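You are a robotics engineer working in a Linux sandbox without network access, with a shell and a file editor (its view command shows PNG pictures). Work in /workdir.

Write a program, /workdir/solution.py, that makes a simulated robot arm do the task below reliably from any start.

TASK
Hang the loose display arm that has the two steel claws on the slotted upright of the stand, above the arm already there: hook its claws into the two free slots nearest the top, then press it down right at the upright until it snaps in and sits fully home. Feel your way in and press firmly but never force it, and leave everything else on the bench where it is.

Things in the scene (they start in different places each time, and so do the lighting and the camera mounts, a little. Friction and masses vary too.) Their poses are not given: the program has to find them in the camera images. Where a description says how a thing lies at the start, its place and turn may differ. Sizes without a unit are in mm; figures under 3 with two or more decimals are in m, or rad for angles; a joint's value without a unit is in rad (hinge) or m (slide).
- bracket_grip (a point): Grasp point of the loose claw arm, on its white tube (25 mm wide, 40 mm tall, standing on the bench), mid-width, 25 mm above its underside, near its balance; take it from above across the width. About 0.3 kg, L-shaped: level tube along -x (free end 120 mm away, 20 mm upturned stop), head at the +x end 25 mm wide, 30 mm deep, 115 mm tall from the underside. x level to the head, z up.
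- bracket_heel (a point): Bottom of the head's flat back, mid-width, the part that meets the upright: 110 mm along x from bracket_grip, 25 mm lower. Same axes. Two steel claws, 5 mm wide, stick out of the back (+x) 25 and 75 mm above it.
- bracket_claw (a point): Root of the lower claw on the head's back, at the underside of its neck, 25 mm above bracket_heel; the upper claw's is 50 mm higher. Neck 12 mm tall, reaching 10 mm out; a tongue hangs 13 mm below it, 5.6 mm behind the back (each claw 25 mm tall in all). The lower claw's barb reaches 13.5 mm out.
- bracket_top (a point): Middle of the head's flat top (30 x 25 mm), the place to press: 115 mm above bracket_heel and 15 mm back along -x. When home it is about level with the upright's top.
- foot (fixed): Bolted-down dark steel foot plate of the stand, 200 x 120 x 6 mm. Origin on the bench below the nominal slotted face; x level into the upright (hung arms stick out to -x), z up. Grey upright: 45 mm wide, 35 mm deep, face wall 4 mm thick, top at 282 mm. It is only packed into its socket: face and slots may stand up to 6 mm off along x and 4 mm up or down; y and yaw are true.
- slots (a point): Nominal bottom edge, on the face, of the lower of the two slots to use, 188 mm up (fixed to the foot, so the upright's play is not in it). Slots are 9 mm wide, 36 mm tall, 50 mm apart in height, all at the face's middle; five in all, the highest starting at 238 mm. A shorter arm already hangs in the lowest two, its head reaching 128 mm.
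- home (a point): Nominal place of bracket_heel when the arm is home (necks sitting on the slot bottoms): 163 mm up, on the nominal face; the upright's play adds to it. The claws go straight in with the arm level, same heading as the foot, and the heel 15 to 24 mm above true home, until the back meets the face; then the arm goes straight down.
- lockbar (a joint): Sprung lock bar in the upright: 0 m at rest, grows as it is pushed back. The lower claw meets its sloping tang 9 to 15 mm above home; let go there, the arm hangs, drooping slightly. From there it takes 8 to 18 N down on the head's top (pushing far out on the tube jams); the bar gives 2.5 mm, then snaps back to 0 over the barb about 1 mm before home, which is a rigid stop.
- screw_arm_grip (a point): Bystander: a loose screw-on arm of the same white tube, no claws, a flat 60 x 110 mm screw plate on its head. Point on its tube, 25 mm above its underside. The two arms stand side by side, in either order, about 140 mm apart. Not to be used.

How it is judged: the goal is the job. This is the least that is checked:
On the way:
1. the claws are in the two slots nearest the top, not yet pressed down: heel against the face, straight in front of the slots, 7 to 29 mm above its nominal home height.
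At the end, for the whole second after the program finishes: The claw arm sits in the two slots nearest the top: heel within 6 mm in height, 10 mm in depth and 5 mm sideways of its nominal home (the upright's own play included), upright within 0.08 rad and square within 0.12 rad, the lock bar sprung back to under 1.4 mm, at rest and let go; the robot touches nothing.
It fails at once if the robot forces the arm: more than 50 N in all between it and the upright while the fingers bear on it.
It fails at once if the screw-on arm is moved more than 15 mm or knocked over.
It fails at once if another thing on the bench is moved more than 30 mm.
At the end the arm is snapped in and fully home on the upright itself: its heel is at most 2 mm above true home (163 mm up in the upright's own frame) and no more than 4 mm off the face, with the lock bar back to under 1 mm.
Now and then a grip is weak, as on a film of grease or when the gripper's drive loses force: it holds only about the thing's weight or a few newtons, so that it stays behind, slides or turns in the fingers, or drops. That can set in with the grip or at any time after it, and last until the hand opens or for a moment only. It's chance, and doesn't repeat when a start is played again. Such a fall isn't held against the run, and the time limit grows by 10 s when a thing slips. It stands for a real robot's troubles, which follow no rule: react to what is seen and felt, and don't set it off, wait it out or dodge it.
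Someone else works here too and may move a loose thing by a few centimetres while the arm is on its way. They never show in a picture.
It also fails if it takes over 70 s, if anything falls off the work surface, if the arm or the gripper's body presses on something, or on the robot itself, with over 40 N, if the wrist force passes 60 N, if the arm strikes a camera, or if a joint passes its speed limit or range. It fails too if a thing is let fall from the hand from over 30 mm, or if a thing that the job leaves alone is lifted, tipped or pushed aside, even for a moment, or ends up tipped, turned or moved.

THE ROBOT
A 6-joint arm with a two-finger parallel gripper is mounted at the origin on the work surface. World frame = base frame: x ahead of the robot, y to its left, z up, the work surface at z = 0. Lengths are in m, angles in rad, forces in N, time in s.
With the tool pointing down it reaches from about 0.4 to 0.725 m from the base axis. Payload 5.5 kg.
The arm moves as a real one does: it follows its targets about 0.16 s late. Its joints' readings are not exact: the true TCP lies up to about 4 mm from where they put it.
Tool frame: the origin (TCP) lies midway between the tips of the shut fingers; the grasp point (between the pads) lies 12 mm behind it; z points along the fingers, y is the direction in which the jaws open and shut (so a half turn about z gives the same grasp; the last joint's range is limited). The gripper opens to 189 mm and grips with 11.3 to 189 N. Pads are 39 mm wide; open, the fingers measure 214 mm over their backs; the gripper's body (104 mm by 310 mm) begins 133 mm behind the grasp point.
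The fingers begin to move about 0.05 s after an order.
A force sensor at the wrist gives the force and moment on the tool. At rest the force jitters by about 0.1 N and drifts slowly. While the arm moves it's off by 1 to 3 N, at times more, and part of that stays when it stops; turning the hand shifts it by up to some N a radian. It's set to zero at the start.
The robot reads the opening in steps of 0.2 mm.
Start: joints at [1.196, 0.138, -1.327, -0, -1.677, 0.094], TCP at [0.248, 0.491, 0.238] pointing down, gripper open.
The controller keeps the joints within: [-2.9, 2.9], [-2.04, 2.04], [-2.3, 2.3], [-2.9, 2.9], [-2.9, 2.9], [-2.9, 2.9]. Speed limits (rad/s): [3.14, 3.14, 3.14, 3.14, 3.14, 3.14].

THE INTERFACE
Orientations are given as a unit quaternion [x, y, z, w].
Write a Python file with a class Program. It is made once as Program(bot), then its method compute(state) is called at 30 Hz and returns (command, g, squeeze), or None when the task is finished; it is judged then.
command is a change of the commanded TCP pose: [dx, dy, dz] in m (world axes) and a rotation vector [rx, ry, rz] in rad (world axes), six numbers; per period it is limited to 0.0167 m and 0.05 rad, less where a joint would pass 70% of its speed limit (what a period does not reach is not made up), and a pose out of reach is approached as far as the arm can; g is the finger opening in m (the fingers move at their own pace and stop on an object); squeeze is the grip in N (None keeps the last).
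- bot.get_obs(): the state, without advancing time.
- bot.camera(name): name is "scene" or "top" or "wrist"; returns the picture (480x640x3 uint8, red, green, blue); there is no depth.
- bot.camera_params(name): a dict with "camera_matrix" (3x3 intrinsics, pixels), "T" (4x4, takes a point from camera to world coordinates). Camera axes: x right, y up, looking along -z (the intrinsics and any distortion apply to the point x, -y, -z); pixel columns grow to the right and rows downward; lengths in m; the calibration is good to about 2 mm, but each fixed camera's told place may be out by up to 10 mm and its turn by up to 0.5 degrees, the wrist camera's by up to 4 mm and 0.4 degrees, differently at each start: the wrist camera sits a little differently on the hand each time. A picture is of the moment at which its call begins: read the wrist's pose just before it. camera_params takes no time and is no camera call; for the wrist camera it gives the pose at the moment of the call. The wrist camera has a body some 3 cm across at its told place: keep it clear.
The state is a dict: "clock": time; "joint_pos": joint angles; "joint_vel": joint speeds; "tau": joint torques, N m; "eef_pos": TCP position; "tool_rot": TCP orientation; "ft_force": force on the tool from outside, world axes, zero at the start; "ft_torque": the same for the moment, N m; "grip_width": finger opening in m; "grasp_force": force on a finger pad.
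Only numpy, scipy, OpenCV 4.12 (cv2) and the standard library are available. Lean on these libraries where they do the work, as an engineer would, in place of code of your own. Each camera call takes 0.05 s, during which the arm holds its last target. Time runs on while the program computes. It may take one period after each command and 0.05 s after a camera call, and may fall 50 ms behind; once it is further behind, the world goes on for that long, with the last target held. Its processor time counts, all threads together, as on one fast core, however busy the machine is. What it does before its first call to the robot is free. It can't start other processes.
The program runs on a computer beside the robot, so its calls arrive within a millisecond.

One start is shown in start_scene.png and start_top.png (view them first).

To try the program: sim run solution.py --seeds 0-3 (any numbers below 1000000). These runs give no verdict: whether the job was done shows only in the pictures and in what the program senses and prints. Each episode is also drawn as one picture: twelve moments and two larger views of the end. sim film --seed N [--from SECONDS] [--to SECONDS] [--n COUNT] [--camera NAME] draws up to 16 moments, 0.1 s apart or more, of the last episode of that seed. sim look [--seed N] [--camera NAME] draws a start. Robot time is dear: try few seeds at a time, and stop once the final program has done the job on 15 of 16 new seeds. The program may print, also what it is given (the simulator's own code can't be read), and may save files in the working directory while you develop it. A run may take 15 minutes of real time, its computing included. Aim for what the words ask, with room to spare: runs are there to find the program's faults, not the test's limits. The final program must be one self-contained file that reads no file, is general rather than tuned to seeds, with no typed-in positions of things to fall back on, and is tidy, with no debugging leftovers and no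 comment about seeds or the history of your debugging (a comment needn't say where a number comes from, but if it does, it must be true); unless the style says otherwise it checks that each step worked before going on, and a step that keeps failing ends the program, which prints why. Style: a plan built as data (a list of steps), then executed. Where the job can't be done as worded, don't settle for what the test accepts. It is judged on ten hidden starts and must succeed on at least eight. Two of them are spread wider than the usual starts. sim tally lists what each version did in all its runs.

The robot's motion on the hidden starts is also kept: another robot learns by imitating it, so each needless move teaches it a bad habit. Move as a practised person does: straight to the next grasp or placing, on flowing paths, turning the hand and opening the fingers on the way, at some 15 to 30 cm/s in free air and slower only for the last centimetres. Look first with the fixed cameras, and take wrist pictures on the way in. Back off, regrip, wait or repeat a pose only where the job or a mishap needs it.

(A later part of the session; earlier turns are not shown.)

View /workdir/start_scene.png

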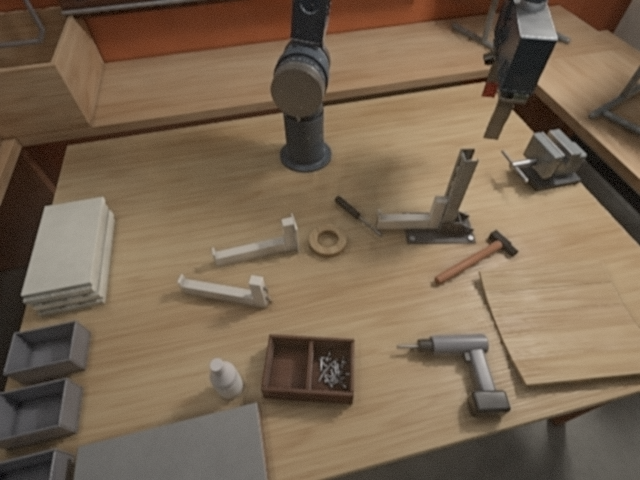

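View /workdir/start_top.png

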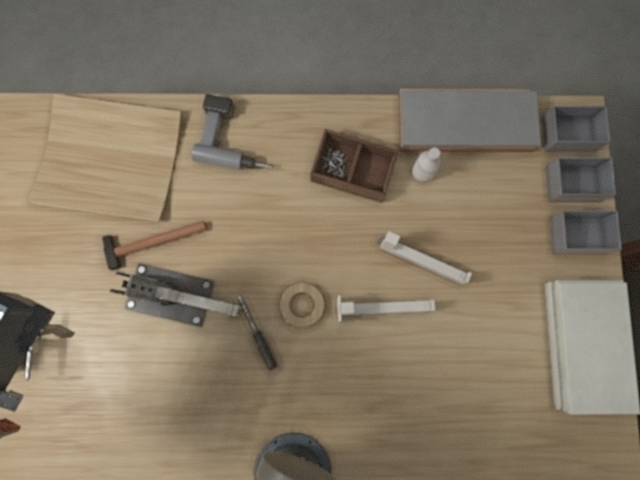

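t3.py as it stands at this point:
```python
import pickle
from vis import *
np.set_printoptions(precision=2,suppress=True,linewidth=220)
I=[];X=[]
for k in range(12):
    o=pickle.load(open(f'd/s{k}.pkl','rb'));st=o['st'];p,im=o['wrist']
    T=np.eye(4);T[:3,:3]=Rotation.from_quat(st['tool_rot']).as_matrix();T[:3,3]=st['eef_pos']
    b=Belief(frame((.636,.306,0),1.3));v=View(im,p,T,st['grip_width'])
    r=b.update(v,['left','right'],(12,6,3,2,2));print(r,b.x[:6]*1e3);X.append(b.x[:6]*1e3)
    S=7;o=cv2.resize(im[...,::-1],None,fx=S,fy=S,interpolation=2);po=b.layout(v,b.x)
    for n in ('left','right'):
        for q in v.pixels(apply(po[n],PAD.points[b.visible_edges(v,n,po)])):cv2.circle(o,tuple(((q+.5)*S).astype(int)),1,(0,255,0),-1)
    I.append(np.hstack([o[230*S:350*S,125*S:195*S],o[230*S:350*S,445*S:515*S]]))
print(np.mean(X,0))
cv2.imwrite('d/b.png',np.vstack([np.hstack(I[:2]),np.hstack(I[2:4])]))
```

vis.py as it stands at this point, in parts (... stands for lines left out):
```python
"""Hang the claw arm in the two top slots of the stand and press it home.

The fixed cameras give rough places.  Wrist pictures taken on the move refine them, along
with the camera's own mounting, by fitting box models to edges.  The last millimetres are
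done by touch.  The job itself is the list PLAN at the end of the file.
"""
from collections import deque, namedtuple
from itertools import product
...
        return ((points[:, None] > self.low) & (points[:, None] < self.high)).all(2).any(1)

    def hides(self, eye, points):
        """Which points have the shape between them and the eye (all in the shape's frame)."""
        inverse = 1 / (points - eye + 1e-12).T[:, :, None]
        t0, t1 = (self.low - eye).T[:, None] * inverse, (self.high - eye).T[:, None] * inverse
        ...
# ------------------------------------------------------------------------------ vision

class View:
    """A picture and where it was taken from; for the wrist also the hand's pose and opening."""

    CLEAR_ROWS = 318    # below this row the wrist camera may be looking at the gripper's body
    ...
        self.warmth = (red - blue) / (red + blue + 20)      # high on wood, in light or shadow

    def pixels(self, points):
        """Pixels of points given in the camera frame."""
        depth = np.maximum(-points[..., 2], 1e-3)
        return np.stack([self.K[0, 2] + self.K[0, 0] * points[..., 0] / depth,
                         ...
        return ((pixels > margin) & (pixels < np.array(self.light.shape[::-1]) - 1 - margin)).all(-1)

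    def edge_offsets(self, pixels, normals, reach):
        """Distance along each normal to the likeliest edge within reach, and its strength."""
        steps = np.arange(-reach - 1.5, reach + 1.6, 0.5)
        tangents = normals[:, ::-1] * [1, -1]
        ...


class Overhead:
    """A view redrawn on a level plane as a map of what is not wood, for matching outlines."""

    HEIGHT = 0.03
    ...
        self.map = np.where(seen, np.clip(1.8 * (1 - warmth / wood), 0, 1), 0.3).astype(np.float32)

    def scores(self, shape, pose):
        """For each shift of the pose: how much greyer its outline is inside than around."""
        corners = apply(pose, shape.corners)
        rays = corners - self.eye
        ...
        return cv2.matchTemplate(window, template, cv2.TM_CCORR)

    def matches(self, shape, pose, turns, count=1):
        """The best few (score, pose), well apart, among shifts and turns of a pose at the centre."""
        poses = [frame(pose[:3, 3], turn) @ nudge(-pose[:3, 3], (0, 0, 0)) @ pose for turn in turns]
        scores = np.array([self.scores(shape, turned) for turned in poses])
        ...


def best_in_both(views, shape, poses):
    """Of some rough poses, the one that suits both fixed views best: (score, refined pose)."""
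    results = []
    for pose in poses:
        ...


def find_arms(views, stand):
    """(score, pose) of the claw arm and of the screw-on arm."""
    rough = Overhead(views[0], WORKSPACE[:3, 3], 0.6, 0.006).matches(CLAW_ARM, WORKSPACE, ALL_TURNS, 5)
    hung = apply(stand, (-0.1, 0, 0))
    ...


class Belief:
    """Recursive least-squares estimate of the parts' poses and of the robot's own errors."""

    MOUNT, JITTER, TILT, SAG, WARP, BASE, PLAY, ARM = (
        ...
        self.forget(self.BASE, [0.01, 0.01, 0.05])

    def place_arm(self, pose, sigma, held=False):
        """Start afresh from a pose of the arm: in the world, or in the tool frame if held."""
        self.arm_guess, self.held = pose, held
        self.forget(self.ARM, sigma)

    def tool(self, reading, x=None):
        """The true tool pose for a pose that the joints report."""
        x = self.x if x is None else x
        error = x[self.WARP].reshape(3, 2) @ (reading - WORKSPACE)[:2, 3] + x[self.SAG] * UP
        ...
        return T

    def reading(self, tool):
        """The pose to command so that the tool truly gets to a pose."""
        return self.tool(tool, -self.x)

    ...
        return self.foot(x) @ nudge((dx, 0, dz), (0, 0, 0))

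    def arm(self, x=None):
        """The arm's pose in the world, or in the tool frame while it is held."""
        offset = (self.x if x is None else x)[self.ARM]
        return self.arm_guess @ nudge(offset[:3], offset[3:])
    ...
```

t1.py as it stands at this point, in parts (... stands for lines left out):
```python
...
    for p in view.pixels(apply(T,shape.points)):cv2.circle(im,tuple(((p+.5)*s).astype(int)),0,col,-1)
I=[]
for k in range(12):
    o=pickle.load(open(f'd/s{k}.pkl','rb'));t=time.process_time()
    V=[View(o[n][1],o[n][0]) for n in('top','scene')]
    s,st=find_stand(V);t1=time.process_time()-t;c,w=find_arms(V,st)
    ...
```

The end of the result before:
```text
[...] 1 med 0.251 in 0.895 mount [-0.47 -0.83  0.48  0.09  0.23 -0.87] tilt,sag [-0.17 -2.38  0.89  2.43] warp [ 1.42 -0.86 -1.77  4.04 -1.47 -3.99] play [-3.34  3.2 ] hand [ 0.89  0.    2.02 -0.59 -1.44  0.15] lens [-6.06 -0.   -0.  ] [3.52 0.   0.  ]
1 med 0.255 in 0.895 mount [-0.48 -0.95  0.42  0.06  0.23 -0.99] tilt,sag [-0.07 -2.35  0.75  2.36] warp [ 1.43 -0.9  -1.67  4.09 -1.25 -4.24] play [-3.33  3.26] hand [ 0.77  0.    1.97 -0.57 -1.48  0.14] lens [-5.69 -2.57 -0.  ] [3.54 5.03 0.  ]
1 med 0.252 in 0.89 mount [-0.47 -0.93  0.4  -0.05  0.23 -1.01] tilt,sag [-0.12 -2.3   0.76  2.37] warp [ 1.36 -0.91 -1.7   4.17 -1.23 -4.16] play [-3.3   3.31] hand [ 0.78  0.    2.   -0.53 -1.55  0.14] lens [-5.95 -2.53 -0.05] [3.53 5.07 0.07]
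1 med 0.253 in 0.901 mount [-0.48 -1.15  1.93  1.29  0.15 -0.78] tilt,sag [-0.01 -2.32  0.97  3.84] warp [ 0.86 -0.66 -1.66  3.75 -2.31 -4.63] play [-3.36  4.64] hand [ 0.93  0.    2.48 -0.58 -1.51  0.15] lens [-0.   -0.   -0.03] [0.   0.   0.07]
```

```bash
cd /workdir; cat > vis.py <<'E'
"""Hang the claw arm in the two top slots of the stand and press it home.

The fixed cameras give rough places.  Wrist pictures taken on the move refine them, along
with the camera's own mounting, by fitting box models to edges.  The last millimetres are
done by touch.  The job itself is the list PLAN at the end of the file.
"""
from collections import deque, namedtuple
from itertools import product

import cv2
import numpy as np
from scipy.spatial.transform import Rotation

cv2.setNumThreads(1)
MM = 1e-3
UP = np.array([0.0, 0.0, 1.0])
norm = np.linalg.norm


# ---------------------------------------------------------------------------- geometry

def frame(position=(0, 0, 0), yaw=0.0, pitch=0.0, roll=0.0):
    T = np.eye(4)
    T[:3, :3] = Rotation.from_euler("ZYX", [yaw, pitch, roll]).as_matrix()
    T[:3, 3] = position
    return T


def nudge(position, rotvec=(0, 0, 0)):
    T = np.eye(4)
    T[:3, :3] = cv2.Rodrigues(np.array(rotvec, float))[0]
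    T[:3, 3] = position
    return T


def apply(T, points):
    return np.asarray(points) @ T[:3, :3].T + T[:3, 3]


def heading(T):
    return np.arctan2(T[1, 0], T[0, 0])


def wrap(angle):
    return (angle + np.pi) % (2 * np.pi) - np.pi


def unit(vectors):
    return vectors / (norm(vectors, axis=-1, keepdims=True) + 1e-12)


def limited(vector, length):
    return unit(vector) * min(length, norm(vector))


class Shape:
    """A union of boxes (x0, x1, y0, y1, z0, z1, edge radius; mm), with points along its convex edges."""

    def __init__(self, boxes, spacing=5.0):
        boxes = np.array(boxes, float) * MM
        spans = boxes[:, :6].reshape(-1, 3, 2)
        self.low, self.high = spans[..., 0], spans[..., 1]
        self.corners = np.array([list(product(*span)) for span in spans])
        rows, radii = [], []
        for (span, radius), axis, i, j in product(zip(spans, boxes[:, 6]), range(3), (0, 1), (0, 1)):
            along, a, b = np.roll(np.eye(3), -axis, axis=0)
            start, end = span[axis] + [radius, -radius]
            count = round((end - start) / MM / (spacing if axis != 1 else spacing / 2) - 0.2)
            corner = a * span[(axis + 1) % 3, i] + b * span[(axis + 2) % 3, j]
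            for t in np.linspace(start, end, 2 * count + 1)[1::2]:
                rows.append((corner + t * along, along, a * (2 * i - 1), b * (2 * j - 1)))
                radii.append([radius])
        point, along, a, b = np.array(rows).transpose(1, 0, 2)
        convex = ~np.any([self.contains(point + 0.2 * MM * d) for d in (a + b, a - b, b - a)], axis=0)
        self.points, self.along, self.a, self.b, self.radius = (
            column[convex] for column in (point, along, a, b, np.array(radii)))

    def contains(self, points):
        return ((points[:, None] > self.low) & (points[:, None] < self.high)).all(2).any(1)

    def hides(self, eye, points):
        """Which points have the shape between them and the eye (all in the shape's frame)."""
        inverse = 1 / (points - eye + 1e-12).T[:, :, None]
        t0, t1 = (self.low - eye).T[:, None] * inverse, (self.high - eye).T[:, None] * inverse
        enter, leave = np.minimum(t0, t1).max(0), np.maximum(t0, t1).min(0)
        return ((enter < leave) & (enter < 1) & (leave > 0)).any(1)

    def seen_from(self, eye):
        """Where each edge point appears, and whether it is crisp: a rounded edge is so only in outline."""
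        ray = unit(eye - self.points)
        facing = np.minimum((ray * self.a).sum(1), (ray * self.b).sum(1))
        outward = unit(np.cross(self.along, ray))
        outward *= np.sign((outward * (self.a + self.b)).sum(1, keepdims=True))
        return self.points + self.radius * (outward - self.a - self.b), (facing < 0.08) | (self.radius[:, 0] == 0)


# The arms have their origin below the grasp point, on the tube's underside.
TUBE = [(-120, 80, -12.5, 12.5, 0, 40, 2), (80, 110, -12.5, 12.5, 0, 115, 2), (-120, -116, -12.5, 12.5, 40, 60, 0)]
CLAW_ARM = Shape(TUBE + [(110, 120, -2.5, 2.5, z, z + 12, 0) for z in (25, 75)]
                 + [(115.6, 120, -2.5, 2.5, z - 13, z, 0) for z in (25, 75)])
SCREW_ARM = Shape(TUBE + [(110, 114, -30, 30, 0, 110, 0)])

# The stand's parts have their origin on the bench below the slotted face.
FOOT_BOXES = [(-105, 95, -60, 60, 0, 6, 0)]
HUNG_BOXES = [(-180, -30, -12.5, 12.5, 13, 53, 2), (-30, 0, -12.5, 12.5, 13, 128, 2)]
FOOT = Shape(FOOT_BOXES, spacing=8.0)
UPRIGHT = Shape([(0, 4, -22.5, -4.5, 60, 282, 0), (0, 4, 4.5, 22.5, 60, 282, 0), (0, 4, -4.5, 4.5, 274, 282, 0),
                 (4, 35, -22.5, -20, 60, 282, 0), (4, 35, 20, 22.5, 60, 282, 0)]
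                + [(0, 4, -4.5, 4.5, z - 14, z, 0) for z in (138, 188, 238)])
UPRIGHT_CLUTTER = Shape(HUNG_BOXES + [(0.3, 35, -22.2, 22.2, 0, 270, 0), (-1, 36, -24, 24, 7, 70, 0)])
STAND = Shape(FOOT_BOXES + HUNG_BOXES + [(0, 35, -22.5, 22.5, 0, 282, 0)])

# One finger in the tool frame, with its gripping face at y = 0.
PAD = Shape([(-18.5, 18.5, 0, 3.5, -44, -0.5, 0)], spacing=3.0)
FINGER = Shape([(-20, 20, 3, 13, -46, 0, 0), (-21, 21, 6, 28, -70, -20, 0), (-24, 24, 8, 42, -140, -60, 0)])


def finger_frames(tool, opening):
    return tool @ nudge((0, opening / 2, 0)), tool @ nudge((0, -opening / 2, 0), (0, 0, np.pi))


# ------------------------------------------------------------------------------ vision

class View:
    """A picture and where it was taken from; for the wrist also the hand's pose and opening."""

    CLEAR_ROWS = 318    # below this row the wrist camera may be looking at the gripper's body

    def __init__(self, image, params, tool=None, opening=None):
        self.K, self.T = np.array(params["camera_matrix"]), np.array(params["T"])
        self.tool, self.opening = tool, opening
        image = image if tool is None else image[:self.CLEAR_ROWS]
        red, green, blue = cv2.split(cv2.GaussianBlur(image.astype(np.float32), (0, 0), 0.7))
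        self.light, self.tint = (red + green + blue) / 3, red - blue
        warmth = self.tint / (red + blue + 20)      # high on wood, in light or shadow
        self.grey = np.clip(1.8 * (1 - warmth / float(np.percentile(warmth[::8, ::8], 60))), 0, 1)
        if tool is not None:
            for finger, shape in product(finger_frames(tool, opening), (PAD, FINGER)):
                for box in self.pixels(apply(np.linalg.solve(self.T, finger), shape.corners)):
                    cv2.fillConvexPoly(self.grey, cv2.convexHull(box.astype(np.int32)), Overhead.UNSEEN)

    def pixels(self, points):
        """Pixels of points given in the camera frame."""
        return points[..., :2] / np.maximum(-points[..., 2:], MM) * [self.K[0, 0], -self.K[1, 1]] + self.K[:2, 2]

    def shows(self, pixels):
        return ((pixels > 3) & (pixels < np.array(self.light.shape[::-1]) - 4)).all(-1)

    def edge_offsets(self, pixels, normals, reach):
        """Distance along each normal to the likeliest edge within reach, and its strength."""
        steps = np.arange(-reach - 1.5, reach + 1.6, 0.5)
        tangents = normals[:, ::-1] * [1, -1]
        grid = (pixels[:, None, None] + np.array([-1.2, 0, 1.2])[:, None, None] * tangents[:, None, None]
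                + steps[:, None] * normals[:, None, None]).reshape(len(pixels), -1, 2).astype(np.float32)
        slope = 0
        for channel, gain in ((self.light, 1), (self.tint, 1.4)):
            profile = cv2.remap(channel, grid, None, cv2.INTER_LINEAR, borderMode=cv2.BORDER_REPLICATE)
            profile = gain * profile.reshape(len(pixels), 3, -1).mean(1)
            slope = slope + (profile[:, 2:] - profile[:, :-2]) ** 2
        slope = np.sqrt(slope)
        left, middle, right, steps = slope[:, :-2], slope[:, 1:-1], slope[:, 2:], steps[2:-2]
        merit = ((middle >= left) & (middle > right)) * middle * np.exp(-(steps / reach) ** 2)
        best = np.arange(len(pixels)), merit.argmax(1)
        bend = np.minimum((left - 2 * middle + right)[best], -1e-6)
        offsets = steps[best[1]] + np.clip(0.25 * (left - right)[best] / bend, -0.5, 0.5)
        return offsets, middle[best] * (merit[best] > 0)


class Overhead:
    """A view redrawn on a level plane as a map of what is not wood, for matching outlines."""

    HEIGHT = 0.03
    HALF = 0.24     # half the side of an outline's template
    UNSEEN = 0.3

    def __init__(self, view, centre, radius, cell, camera=None):
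        camera = view.T if camera is None else camera
        self.eye, self.centre, self.cell = camera[:3, 3], np.array(centre[:2]), cell
        self.half, self.radius = int(self.HALF / cell), int(radius / cell)
        reach = self.half + self.radius
        plane = np.array([[cell, 0, centre[0] - reach * cell], [0, cell, centre[1] - reach * cell],
                          [0, 0, self.HEIGHT], [0, 0, 1]])
        homography = view.K @ np.diag([1, -1, -1]) @ np.linalg.inv(camera)[:3] @ plane
        self.map = cv2.warpPerspective(view.grey, homography, (2 * reach + 1,) * 2,
                                       flags=cv2.INTER_LINEAR | cv2.WARP_INVERSE_MAP, borderValue=self.UNSEEN)

    def scores(self, shape, pose):
        """For each shift of the pose: how much greyer its outline is inside than around."""
        rays = apply(pose, shape.corners) - self.eye
        flat = self.eye[:2] + rays[..., :2] * (self.HEIGHT - self.eye[2]) / np.minimum(rays[..., 2:], -0.01)
        inside = np.zeros((2 * self.half + 1,) * 2, np.uint8)
        for polygon in ((flat - self.centre) / self.cell + self.half) * 16:
            cv2.fillConvexPoly(inside, cv2.convexHull(polygon.astype(np.int32)), 1, shift=4)
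        around = cv2.dilate(inside, None, iterations=round(0.012 / self.cell))
        x, y, w, h = cv2.boundingRect(around)
        inside, ring = (mask[y:y + h, x:x + w].astype(np.float32) for mask in (inside, around - inside))
        window = self.map[y:y + h + 2 * self.radius, x:x + w + 2 * self.radius]
        return cv2.matchTemplate(window, inside / inside.sum() - ring / ring.sum(), cv2.TM_CCORR)

    def matches(self, shape, pose, turns, count=1):
        """The best few (score, pose), well apart, among shifts and turns of a pose at the centre."""
        poses = [nudge(pose[:3, 3], turn * UP) @ nudge(-pose[:3, 3]) @ pose for turn in turns]
        scores = np.array([self.scores(shape, turned) for turned in poses])
        which, scores = scores.argmax(0), scores.max(0)
        found = []
        for _ in range(count):
            _, score, _, (column, row) = cv2.minMaxLoc(scores)
            shift = np.array([column - self.radius, row - self.radius, 0]) * self.cell
            found.append((score, nudge(shift) @ poses[which[row, column]]))
            cv2.circle(scores, (column, row), round(0.08 / self.cell), -1, cv2.FILLED)
        return found


def match_near(view, shape, pose, radius=0.03, turn=0.1, cell=0.003, camera=None):
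    turns = np.linspace(-turn, turn, 2 * round(turn / 0.05) + 1)
    return Overhead(view, pose[:3, 3], radius, cell, camera).matches(shape, pose, turns)[0]


WORKSPACE = frame((0.5, 0, 0))
ALL_TURNS = np.linspace(-np.pi, np.pi, 40, endpoint=False)


def best_in_both(views, shape, poses):
    """Of some rough poses, the one that suits both fixed views best: (score, refined pose)."""
    results = []
    for pose in poses:
        score, pose = match_near(views[0], shape, pose)
        results.append((score + match_near(views[1], shape, pose, turn=0)[0], pose))
    return max(results, key=lambda result: result[0])


def find_stand(views):
    rough = Overhead(views[0], WORKSPACE[:3, 3], 0.45, 0.008).matches(STAND, WORKSPACE, ALL_TURNS, 4)
    return best_in_both(views, STAND, [pose for _, pose in rough])


def find_arms(views, stand):
    """(score, pose) of the claw arm and of the screw-on arm."""
    rough = Overhead(views[0], WORKSPACE[:3, 3], 0.56, 0.007).matches(CLAW_ARM, WORKSPACE, ALL_TURNS, 5)
    hung = apply(stand, (-0.1, 0, 0))
    places = [pose for _, pose in rough if norm(pose[:3, 3] - hung) > 0.1][:3]
    claws, screws = ([best_in_both(views, shape, [pose, pose @ frame(yaw=np.pi)]) for pose in places]
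                     for shape in (CLAW_ARM, SCREW_ARM))
    pairs = [(claw, screw) for i, claw in enumerate(claws) for j, screw in enumerate(screws) if i != j]
    return max(pairs, key=lambda pair: pair[0][0] + pair[1][0])


Fit = namedtuple("Fit", "x P found")


class Belief:
    """Recursive least-squares estimate of the parts' poses and of the robot's own errors."""

    MOUNT = slice(0, 6)     # wrist camera's shift and turn from its told mounting
    ZOOM = slice(6, 7)      # its relative error of focal length
    TILT = slice(7, 10)     # true tool orientation against the joints' readings
    SAG = slice(10, 11)     # true tool height against them
    WARP = slice(11, 17)    # how the tool's position error changes across the bench
    JITTER = slice(17, 20)  # what remains of that error in one picture
    BASE = slice(20, 23)    # foot: x, y, yaw
    PLAY = slice(23, 25)    # upright in its socket: x, z
    ARM = slice(25, 31)     # claw arm: shift and turn
    ON_BENCH = [0.01, 0.01, 1e-4, 1e-4, 1e-4, 0.1]

    def __init__(self, stand):
        self.stand_guess, self.arm_guess, self.held = stand, np.eye(4), False
        sigma = ([0.0025] * 3 + [0.004] * 3 + [0.004] + [0.003] * 3 + [0.002] + [0.003] * 6 + [0.0003] * 3
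                 + [0.01, 0.01, 0.05] + [0.004, 0.003] + self.ON_BENCH)
        self.x, self.P = np.zeros(len(sigma)), np.diag(np.square(sigma))

    def forget(self, block, sigma):
        self.x[block], self.P[block], self.P[:, block] = 0, 0, 0
        self.P[block, block] = np.diag(np.square(sigma))

    def place_arm(self, pose, sigma, held=False):
        """Start afresh from a pose of the arm: in the world, or in the tool frame if held."""
        self.arm_guess, self.held = pose, held
        self.forget(self.ARM, sigma)

    def take_arm(self, reading):
        """The fingers have closed: they centre and square the arm, and leave its height as it was."""
        def in_hand(x):
            return np.linalg.solve(self.tool(reading, x), self.arm(x))

        pose = in_hand(self.x)
        height_row = [(in_hand(self.x + step)[2, 3] - pose[2, 3]) / 1e-5 for step in 1e-5 * np.eye(len(self.x))]
        carry_over = np.eye(len(self.x))
        carry_over[self.ARM] = np.outer([0, 0, -1, 0, 0, 0], height_row)
        self.P = carry_over @ self.P @ carry_over.T
        self.P[self.ARM, self.ARM] += np.diag(np.square([0.002, 1e-4, 0.0004, 0.002, 0.004, 0.001]))
        self.x[self.ARM], self.held = 0, True
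        self.arm_guess = frame(pose[:3, 3] * [1, 0, 1], 0 if pose[0, 0] > 0 else np.pi, roll=np.pi)

    def tool(self, reading, x=None):
        """The true tool pose for a pose that the joints report."""
        x = self.x if x is None else x
        error = x[self.WARP].reshape(3, 2) @ (reading - WORKSPACE)[:2, 3] + x[self.SAG] * UP
        T = nudge((0, 0, 0), x[self.TILT]) @ reading
        T[:3, 3] = reading[:3, 3] + error
        return T

    def reading(self, tool):
        """The pose to command so that the tool truly gets to a pose."""
        return self.tool(tool, -self.x)

    def camera(self, view, x=None):
        x = self.x if x is None else x
        mount = np.linalg.solve(view.tool, view.T) @ nudge(x[self.MOUNT][:3], x[self.MOUNT][3:])
        return self.tool(view.tool, x) @ mount

    def foot(self, x=None):
        dx, dy, yaw = (self.x if x is None else x)[self.BASE]
        return self.stand_guess @ nudge((dx, dy, 0), (0, 0, yaw))

    def upright(self, x=None):
        dx, dz = (self.x if x is None else x)[self.PLAY]
        return self.foot(x) @ nudge((dx, 0, dz))

    def arm(self, x=None):
        """The arm's pose in the world, or in the tool frame while it is held."""
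        offset = (self.x if x is None else x)[self.ARM]
        return self.arm_guess @ nudge(offset[:3], offset[3:])

    def layout(self, view, x):
        """Poses of the parts in the camera frame, stretched by the error of focal length."""
        zoom = 1 + x[self.ZOOM][0]
        eye = np.diag([zoom, zoom, 1, 1]) @ np.linalg.inv(self.camera(view, x))
        bench, hand = eye @ nudge(x[self.JITTER]), eye @ self.tool(view.tool, x)
        left, right = finger_frames(hand, view.opening)
        return {"foot": bench @ self.foot(x), "upright": bench @ self.upright(x),
                "arm": (hand if self.held else bench) @ self.arm(x), "left": left, "right": right}

    SHAPES = {"foot": FOOT, "upright": UPRIGHT, "arm": CLAW_ARM, "left": PAD, "right": PAD}
    BLOCKERS = [("upright", UPRIGHT_CLUTTER), ("left", FINGER), ("right", FINGER), *SHAPES.items()]

    def visible_edges(self, view, part, poses):
        """The part's edge points that the view shows, and their directions, in the part's frame."""
        shape = self.SHAPES[part]
        points, crisp = shape.seen_from(np.linalg.inv(poses[part])[:3, 3])
        probes = apply(poses[part], shape.points + 0.1 * MM * (shape.a + shape.b))
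        index = np.flatnonzero(crisp & view.shows(view.pixels(probes)))
        for name, blocker in self.BLOCKERS:
            back = np.linalg.inv(poses[name])
            index = index[~blocker.hides(back[:3, 3], apply(back, probes[index]))]
        return points[index], shape.along[index]

    def fit(self, view, parts, reaches=(5, 3, 2, 2)):
        """Fit the parts' edges in a wrist view, pausing between stages.  The result holds, for each
        part in view, the share of edge points found: lengthwise or crosswise, whichever is less."""
        self.forget(self.JITTER, [0.0003] * 3)
        poses = self.layout(view, self.x)
        shown = {part: self.visible_edges(view, part, poses) for part in parts}
        shown = {part: edges for part, edges in shown.items() if len(edges[0]) >= 15}
        if not shown:
            return Fit(self.x, self.P, {})

        def project(x, ahead=0.0):
            poses = self.layout(view, x)
            return view.pixels(np.vstack([apply(poses[part], points + ahead * along)
                                          for part, (points, along) in shown.items()]))

        owner = np.concatenate([[part] * len(points) for part, (points, _) in shown.items()])
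        crosswise = np.concatenate([along[:, 1] > 0.5 for _, along in shown.values()])
        # Errors along an edge are shared, so many points count for little more than a few.
        worth = np.concatenate([[min(1.0, 20 / len(points))] * len(points) for points, _ in shown.values()])
        pixels = project(self.x)
        normals = unit(project(self.x, MM) - pixels)[:, ::-1] * [1, -1]
        J = np.array([((project(self.x + step) - pixels) * normals).sum(1) / 1e-5
                      for step in 1e-5 * np.eye(len(self.x))]).T
        yield
        change, prior = np.zeros_like(self.x), np.linalg.inv(self.P)
        for reach in reaches:
            offsets, strength = view.edge_offsets(project(self.x + change), normals, reach)
            target = offsets + J @ change
            for tolerance in (0.8 * reach, 0.5 * reach, 0.4 * reach):
                miss = (target - J @ change) / tolerance
                weight = worth * np.clip((strength - 2) / 10, 0, 1) / (1 + miss ** 2) ** 2 / 0.6 ** 2
                information = prior + J.T @ (weight[:, None] * J)
                change = np.linalg.solve(information, J.T @ (weight * target))
        hit = (np.abs(target - J @ change) < 1.2) & (strength > 4)
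        found = {part: min(hit[group].mean() for group in ((owner == part) & crosswise, (owner == part) & ~crosswise)
                           if group.sum() >= 6) for part in shown}
        return Fit(self.x + change, np.linalg.inv(information), found)

    def accept(self, fit):
        self.x, self.P = fit.x, fit.P
E
cat > du.py <<'E'
from vis import *
np.set_printoptions(precision=2,suppress=True,linewidth=220)
def run(g):
    try:
        while 1:next(g)
    except StopIteration as e:return e.value
def toolT(st):
    T=np.eye(4);T[:3,:3]=Rotation.from_quat(st['tool_rot']).as_matrix();T[:3,3]=st['eef_pos'];return T
def overlay(b,v,im,S=4):
    o=cv2.resize(im[...,::-1],None,fx=S,fy=S,interpolation=2);po=b.layout(v,b.x)
    for n in po:
        for q in v.pixels(apply(po[n],b.visible_edges(v,n,po)[0])):cv2.circle(o,tuple(((q+.5)*S).astype(int)),1,(0,255,0),-1)
    return o
def fm(r):return {k:round(float(x),2) for k,x in r.items()}
E
cat > t2.py <<'E'
import pickle,time
from du import *
L,P=pickle.load(open('d/ex.pkl','rb'))
b=Belief(frame((.636,.306,0),np.radians(75)));b.place_arm(frame((.411,-.38,0),1.57),b.ON_BENCH)
I={}
for i,(tag,st,p,im) in enumerate(P):
    T=toolT(st);t=time.process_time();v=View(im,p,T,st['grip_width'])
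    parts=['left','right'] if i==0 else ['foot','upright'] if i<5 else ['arm'] if i<16 else ['arm','foot','upright']
    if i in(1,6):continue
    if i==2:s,q=match_near(v,STAND,b.foot(),camera=b.camera(v));b.stand_guess=q;print(s,q[:2,3]*1e3)
    if i==7:s,q=match_near(v,CLAW_ARM,b.arm(),camera=b.camera(v));b.place_arm(q,b.ON_BENCH);print(s,q[:2,3]*1e3)
    if i==13:b.take_arm(T);print(b.arm()[:3,3]*1e3)
    if i==17:b.forget(b.ARM,[.003,1e-4,.01,.002,.02,.001])
    r=run(b.fit(v,parts,(12,6,3,2,2) if i==0 else (5,3,2,2)));b.accept(r)
    print(i,tag,'%.3f'%(time.process_time()-t),fm(r.found),'mount',b.x[:7]*1e3,'tilt',b.x[7:11]*1e3,'up',b.upright()[:3,3]*1e3,b.x[b.PLAY]*1e3,'arm',b.arm()[:3,3]*1e3,b.x[28:]*1e3)
    I[i]=overlay(b,v,im)
def c(i,x,y,w=240,h=260):return I[i][y*4:(y+h)*4,x*4:(x+w)*4]
cv2.imwrite('d/a.png',np.vstack([np.hstack([c(8,230,100),c(3,300,10)]),np.hstack([c(18,200,0),c(12,200,70)])]))
E
cat > t3.py <<'E'
import pickle
from du import *
I=[];X=[]
for k in range(12):
    o=pickle.load(open(f'd/s{k}.pkl','rb'));st=o['st'];p,im=o['wrist']
    b=Belief(frame((.636,.306,0),1.3));v=View(im,p,toolT(st),st['grip_width'])
    r=run(b.fit(v,['left','right'],(12,8,5,3,2,2)));b.accept(r);print(fm(r.found),b.x[:7]*1e3);X.append(b.x[:7]*1e3)
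    S=7;o=overlay(b,v,im,S)
    I.append(np.hstack([o[240*S:330*S,125*S:195*S],o[240*S:330*S,445*S:515*S]]))
print(np.mean(X,0))
cv2.imwrite('d/b.png',np.vstack([np.hstack(I[:2]),np.hstack(I[2:4])]))
E
export OMP_NUM_THREADS=1 OPENBLAS_NUM_THREADS=1; python3 t1.py; python3 t2.py; python3 t3.py
```

View /workdir/d/a.png

View /workdir/d/b.png

```text
0 0.30 0.75 [(1.34, array([0.516, 0.213]), 72), (1.67, array([ 0.562, -0.392]), -147), (1.53, array([ 0.454, -0.275]), 81)]
1 0.23 0.63 [(1.47, array([0.594, 0.32 ]), 78), (1.55, array([ 0.574, -0.246]), -69), (1.61, array([ 0.422, -0.342]), 63)]
2 0.20 0.75 [(1.36, array([0.565, 0.275]), 75), (1.47, array([ 0.637, -0.326]), 84), (1.65, array([ 0.48 , -0.292]), 108)]
3 0.28 0.65 [(1.32, array([0.566, 0.101]), 93), (1.51, array([ 0.626, -0.368]), 174), (1.5, array([ 0.43 , -0.334]), 96)]
4 0.39 0.81 [(1.58, array([0.636, 0.307]), 75), (1.23, array([ 0.412, -0.38 ]), 90), (1.39, array([ 0.566, -0.264]), 75)]
5 0.35 1.01 [(1.14, array([0.441, 0.256]), 81), (1.53, array([ 0.485, -0.207]), 36), (1.6, array([ 0.355, -0.446]), 54)]
6 0.19 0.74 [(1.3, array([0.546, 0.195]), 87), (1.37, array([ 0.538, -0.298]), -123), (1.27, array([ 0.416, -0.358]), 90)]
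7 0.22 0.69 [(1.47, array([0.476, 0.272]), 90), (1.53, array([ 0.549, -0.419]), -159), (1.49, array([ 0.384, -0.39 ]), 78)]
8 0.48 1.97 [(1.35, array([0.567, 0.181]), 99), (1.21, array([ 0.559, -0.334]), 66), (1.16, array([ 0.434, -0.312]), 84)]
9 0.46 1.30 [(1.25, array([0.679, 0.112]), 99), (1.53, array([ 0.562, -0.257]), 69), (1.47, array([ 0.409, -0.365]), 81)]
10 0.96 1.98 [(1.32, array([0.522, 0.112]), 78), (1.57, array([ 0.466, -0.312]), 147), (1.6, array([ 0.605, -0.291]), 102)]
11 0.30 0.90 [(1.29, array([0.529, 0.085]), 75), (1.25, array([ 0.384, -0.339]), 171), (1.4, array([ 0.616, -0.31 ]), 105)]
0 start 0.060 {'left': 0.84, 'right': 0.92} mount [-0.7  -1.53 -1.13 -1.57 -0.76  1.47 -0.07] tilt [ 0. -0. -0. -0.] up [636. 306.   0.] [0. 0.] arm [ 411. -380.    0.] [0. 0. 0.]
0.698341429233551 [636. 303.]
2 mv 0.111 {'foot': 0.98, 'upright': 0.95} mount [-1.28 -1.87 -1.68 -0.14 -2.81  1.64 -2.76] tilt [ 0.38 -2.18 -0.1   2.02] up [638.82 304.09   2.12] [-2.82  2.12] arm [ 411. -380.    0.] [0. 0. 0.]
3 mv 0.075 {'foot': 0.99, 'upright': 0.94} mount [-1.02 -1.91 -1.88  0.05 -1.89  1.67 -3.62] tilt [ 0.82 -1.23  0.42  2.68] up [638.56 304.53   2.82] [-2.99  2.82] arm [ 411. -380.    0.] [0. 0. 0.]
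4 mv 0.102 {'foot': 1.0, 'upright': 0.89} mount [-1.08 -1.91 -1.87  0.04 -2.09  1.66 -3.58] tilt [ 0.89 -1.77  0.27  2.9 ] up [638.61 304.95   2.68] [-3.14  2.68] arm [ 411. -380.    0.] [0. 0. 0.]
5 mv 0.019 {} mount [-1.08 -1.91 -1.87  0.04 -2.09  1.66 -3.58] tilt [ 0.89 -1.77  0.27  2.9 ] up [638.61 304.95   2.68] [-3.14  2.68] arm [ 411. -380.    0.] [0. 0. 0.]
0.6052169799804688 [ 417. -383.]
7 mv 0.128 {'arm': 0.83} mount [-1.07 -1.91 -1.87  0.01 -2.04  1.66 -3.62] tilt [ 0.86 -1.71  0.29  3.23] up [638.61 304.95   2.76] [-3.13  2.76] arm [ 417.69 -384.13   -0.  ] [ -0.     0.   -11.86]
8 above 0.072 {'arm': 0.89} mount [-1.05 -1.91 -1.88  0.02 -1.98  1.66 -3.68] tilt [ 0.81 -1.64  0.28  3.5 ] up [638.59 304.96   2.84] [-3.12  2.84] arm [ 417.64 -384.05   -0.  ] [ -0.     0.   -12.13]
9 mv 0.037 {'arm': 0.89} mount [-1.03 -1.91 -1.89  0.02 -1.9   1.66 -3.74] tilt [ 0.75 -1.56  0.3   3.82] up [638.58 304.96   2.94] [-3.11  2.94] arm [ 417.64 -384.03   -0.01] [ -0.     0.   -11.94]
10 mv 0.038 {'arm': 0.89} mount [-1.08 -1.97 -1.77  0.25 -2.09  1.69 -3.32] tilt [ 0.95 -1.35  0.31  4.38] up [638.58 305.04   3.14] [-3.17  3.14] arm [ 417.67 -383.9    -0.01] [ -0.     0.   -11.52]
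11 mv 0.038 {'arm': 0.91} mount [-1.13 -2.02 -1.92  0.48 -2.25  1.68 -3.97] tilt [ 1.06 -1.11  0.28  4.13] up [638.55 305.1    3.02] [-3.26  3.02] arm [ 417.63 -383.82   -0.01] [ -0.     0.   -11.43]
12 down 0.036 {'arm': 0.89} mount [-1.13 -2.03 -1.93  0.53 -2.28  1.68 -4.01] tilt [ 1.08 -1.06  0.27  4.13] up [638.55 305.11   3.02] [-3.28  3.02] arm [ 417.62 -383.8    -0.01] [  0.     0.   -11.33]
[-5.1   0.   20.58]
13 held 0.051 {'arm': 0.94} mount [-0.59 -1.92 -2.05  0.09 -0.6   0.85 -4.34] tilt [ 1.21 -2.33  0.7   4.08] up [638.7  304.98   3.07] [-3.33  3.07] arm [-5.17 -0.03 20.37] [-0.91 -1.23  0.26]
14 mv 0.044 {'arm': 0.78} mount [-0.59 -1.89 -2.05 -0.02 -0.54  0.96 -4.34] tilt [ 1.35 -2.42  0.66  3.98] up [638.66 304.98   3.07] [-3.34  3.07] arm [-5.17 -0.01 20.09] [-1.06 -1.69  0.25]
15 mv 0.049 {'arm': 0.56} mount [-0.56 -1.89 -2.08 -0.04 -0.4   0.92 -4.43] tilt [ 1.37 -2.53  0.68  3.92] up [638.66 304.98   3.06] [-3.36  3.06] arm [-5.13 -0.   19.94] [-1.14 -1.84  0.31]
16 mv 0.051 {'arm': 0.67, 'foot': 1.0} mount [-0.55 -1.91 -2.09  0.06 -0.32  0.87 -4.52] tilt [ 1.56 -2.62  0.9   3.9 ] up [638.49 305.22   3.1 ] [-3.48  3.1 ] arm [-5.08  0.01 19.79] [-1.11 -2.19  0.38]
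17 far 0.054 {'arm': 0.94, 'foot': 1.0} mount [-0.44 -1.89 -2.08 -0.06  0.07  0.74 -4.43] tilt [ 1.65 -2.89  0.96  4.  ] up [638.47 305.2    3.22] [-3.5   3.22] arm [-4.34  0.01 19.93] [-0.52 -5.62  0.18]
18 near 0.066 {'arm': 1.0, 'foot': 1.0, 'upright': 0.98} mount [-0.42 -1.94 -1.93  0.18  0.17  0.64 -3.89] tilt [ 1.27 -3.39  0.64  4.11] up [638.64 305.13   3.13] [-3.55  3.13] arm [-4.27  0.02 19.52] [-0.79 -6.65  0.26]
{'left': 0.76, 'right': 0.68} [-0.61 -0.01 -4.13 -0.45  1.49  5.18  2.36]
{'left': 0.87, 'right': 0.95} [ 0.89  1.28 -3.3   0.34 -4.33  2.74  1.95]
{'left': 0.84, 'right': 0.82} [-1.2   0.28 -2.68  1.25  0.96  3.01  0.61]
{'left': 0.68, 'right': 0.92} [ 0.23 -0.74 -4.79  0.3   1.74  5.7   2.76]
{'left': 0.89, 'right': 0.89} [-0.85 -1.55 -0.98 -1.61 -1.2   1.74  0.16]
{'left': 1.0, 'right': 0.87} [-1.94 -3.85 -3.13 -2.   -1.37  0.43  0.59]
{'left': 0.68, 'right': 0.92} [-1.42  0.51 -5.51  0.31  0.25  1.52  3.47]
{'left': 0.87, 'right': 0.95} [-0.96 -1.66 -4.94 -0.68 -4.33 -8.79  2.22]
{'left': 0.92, 'right': 0.87} [ 0.49 -0.79 -4.08  0.84  0.33  5.16  1.96]
{'left': 0.79, 'right': 0.71} [-1.53 -2.54 -4.68 -1.13  2.7   6.8   2.43]
{'left': 0.92, 'right': 0.89} [ 1.4  -0.17 -1.98  0.97 -3.32  0.08 -0.71]
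{'left': 0.47, 'right': 0.66} [-1.75 -5.12 -3.39 -2.69  2.18  0.8   1.35]
[-0.6  -1.2  -3.63 -0.38 -0.41  2.03  1.59]
```

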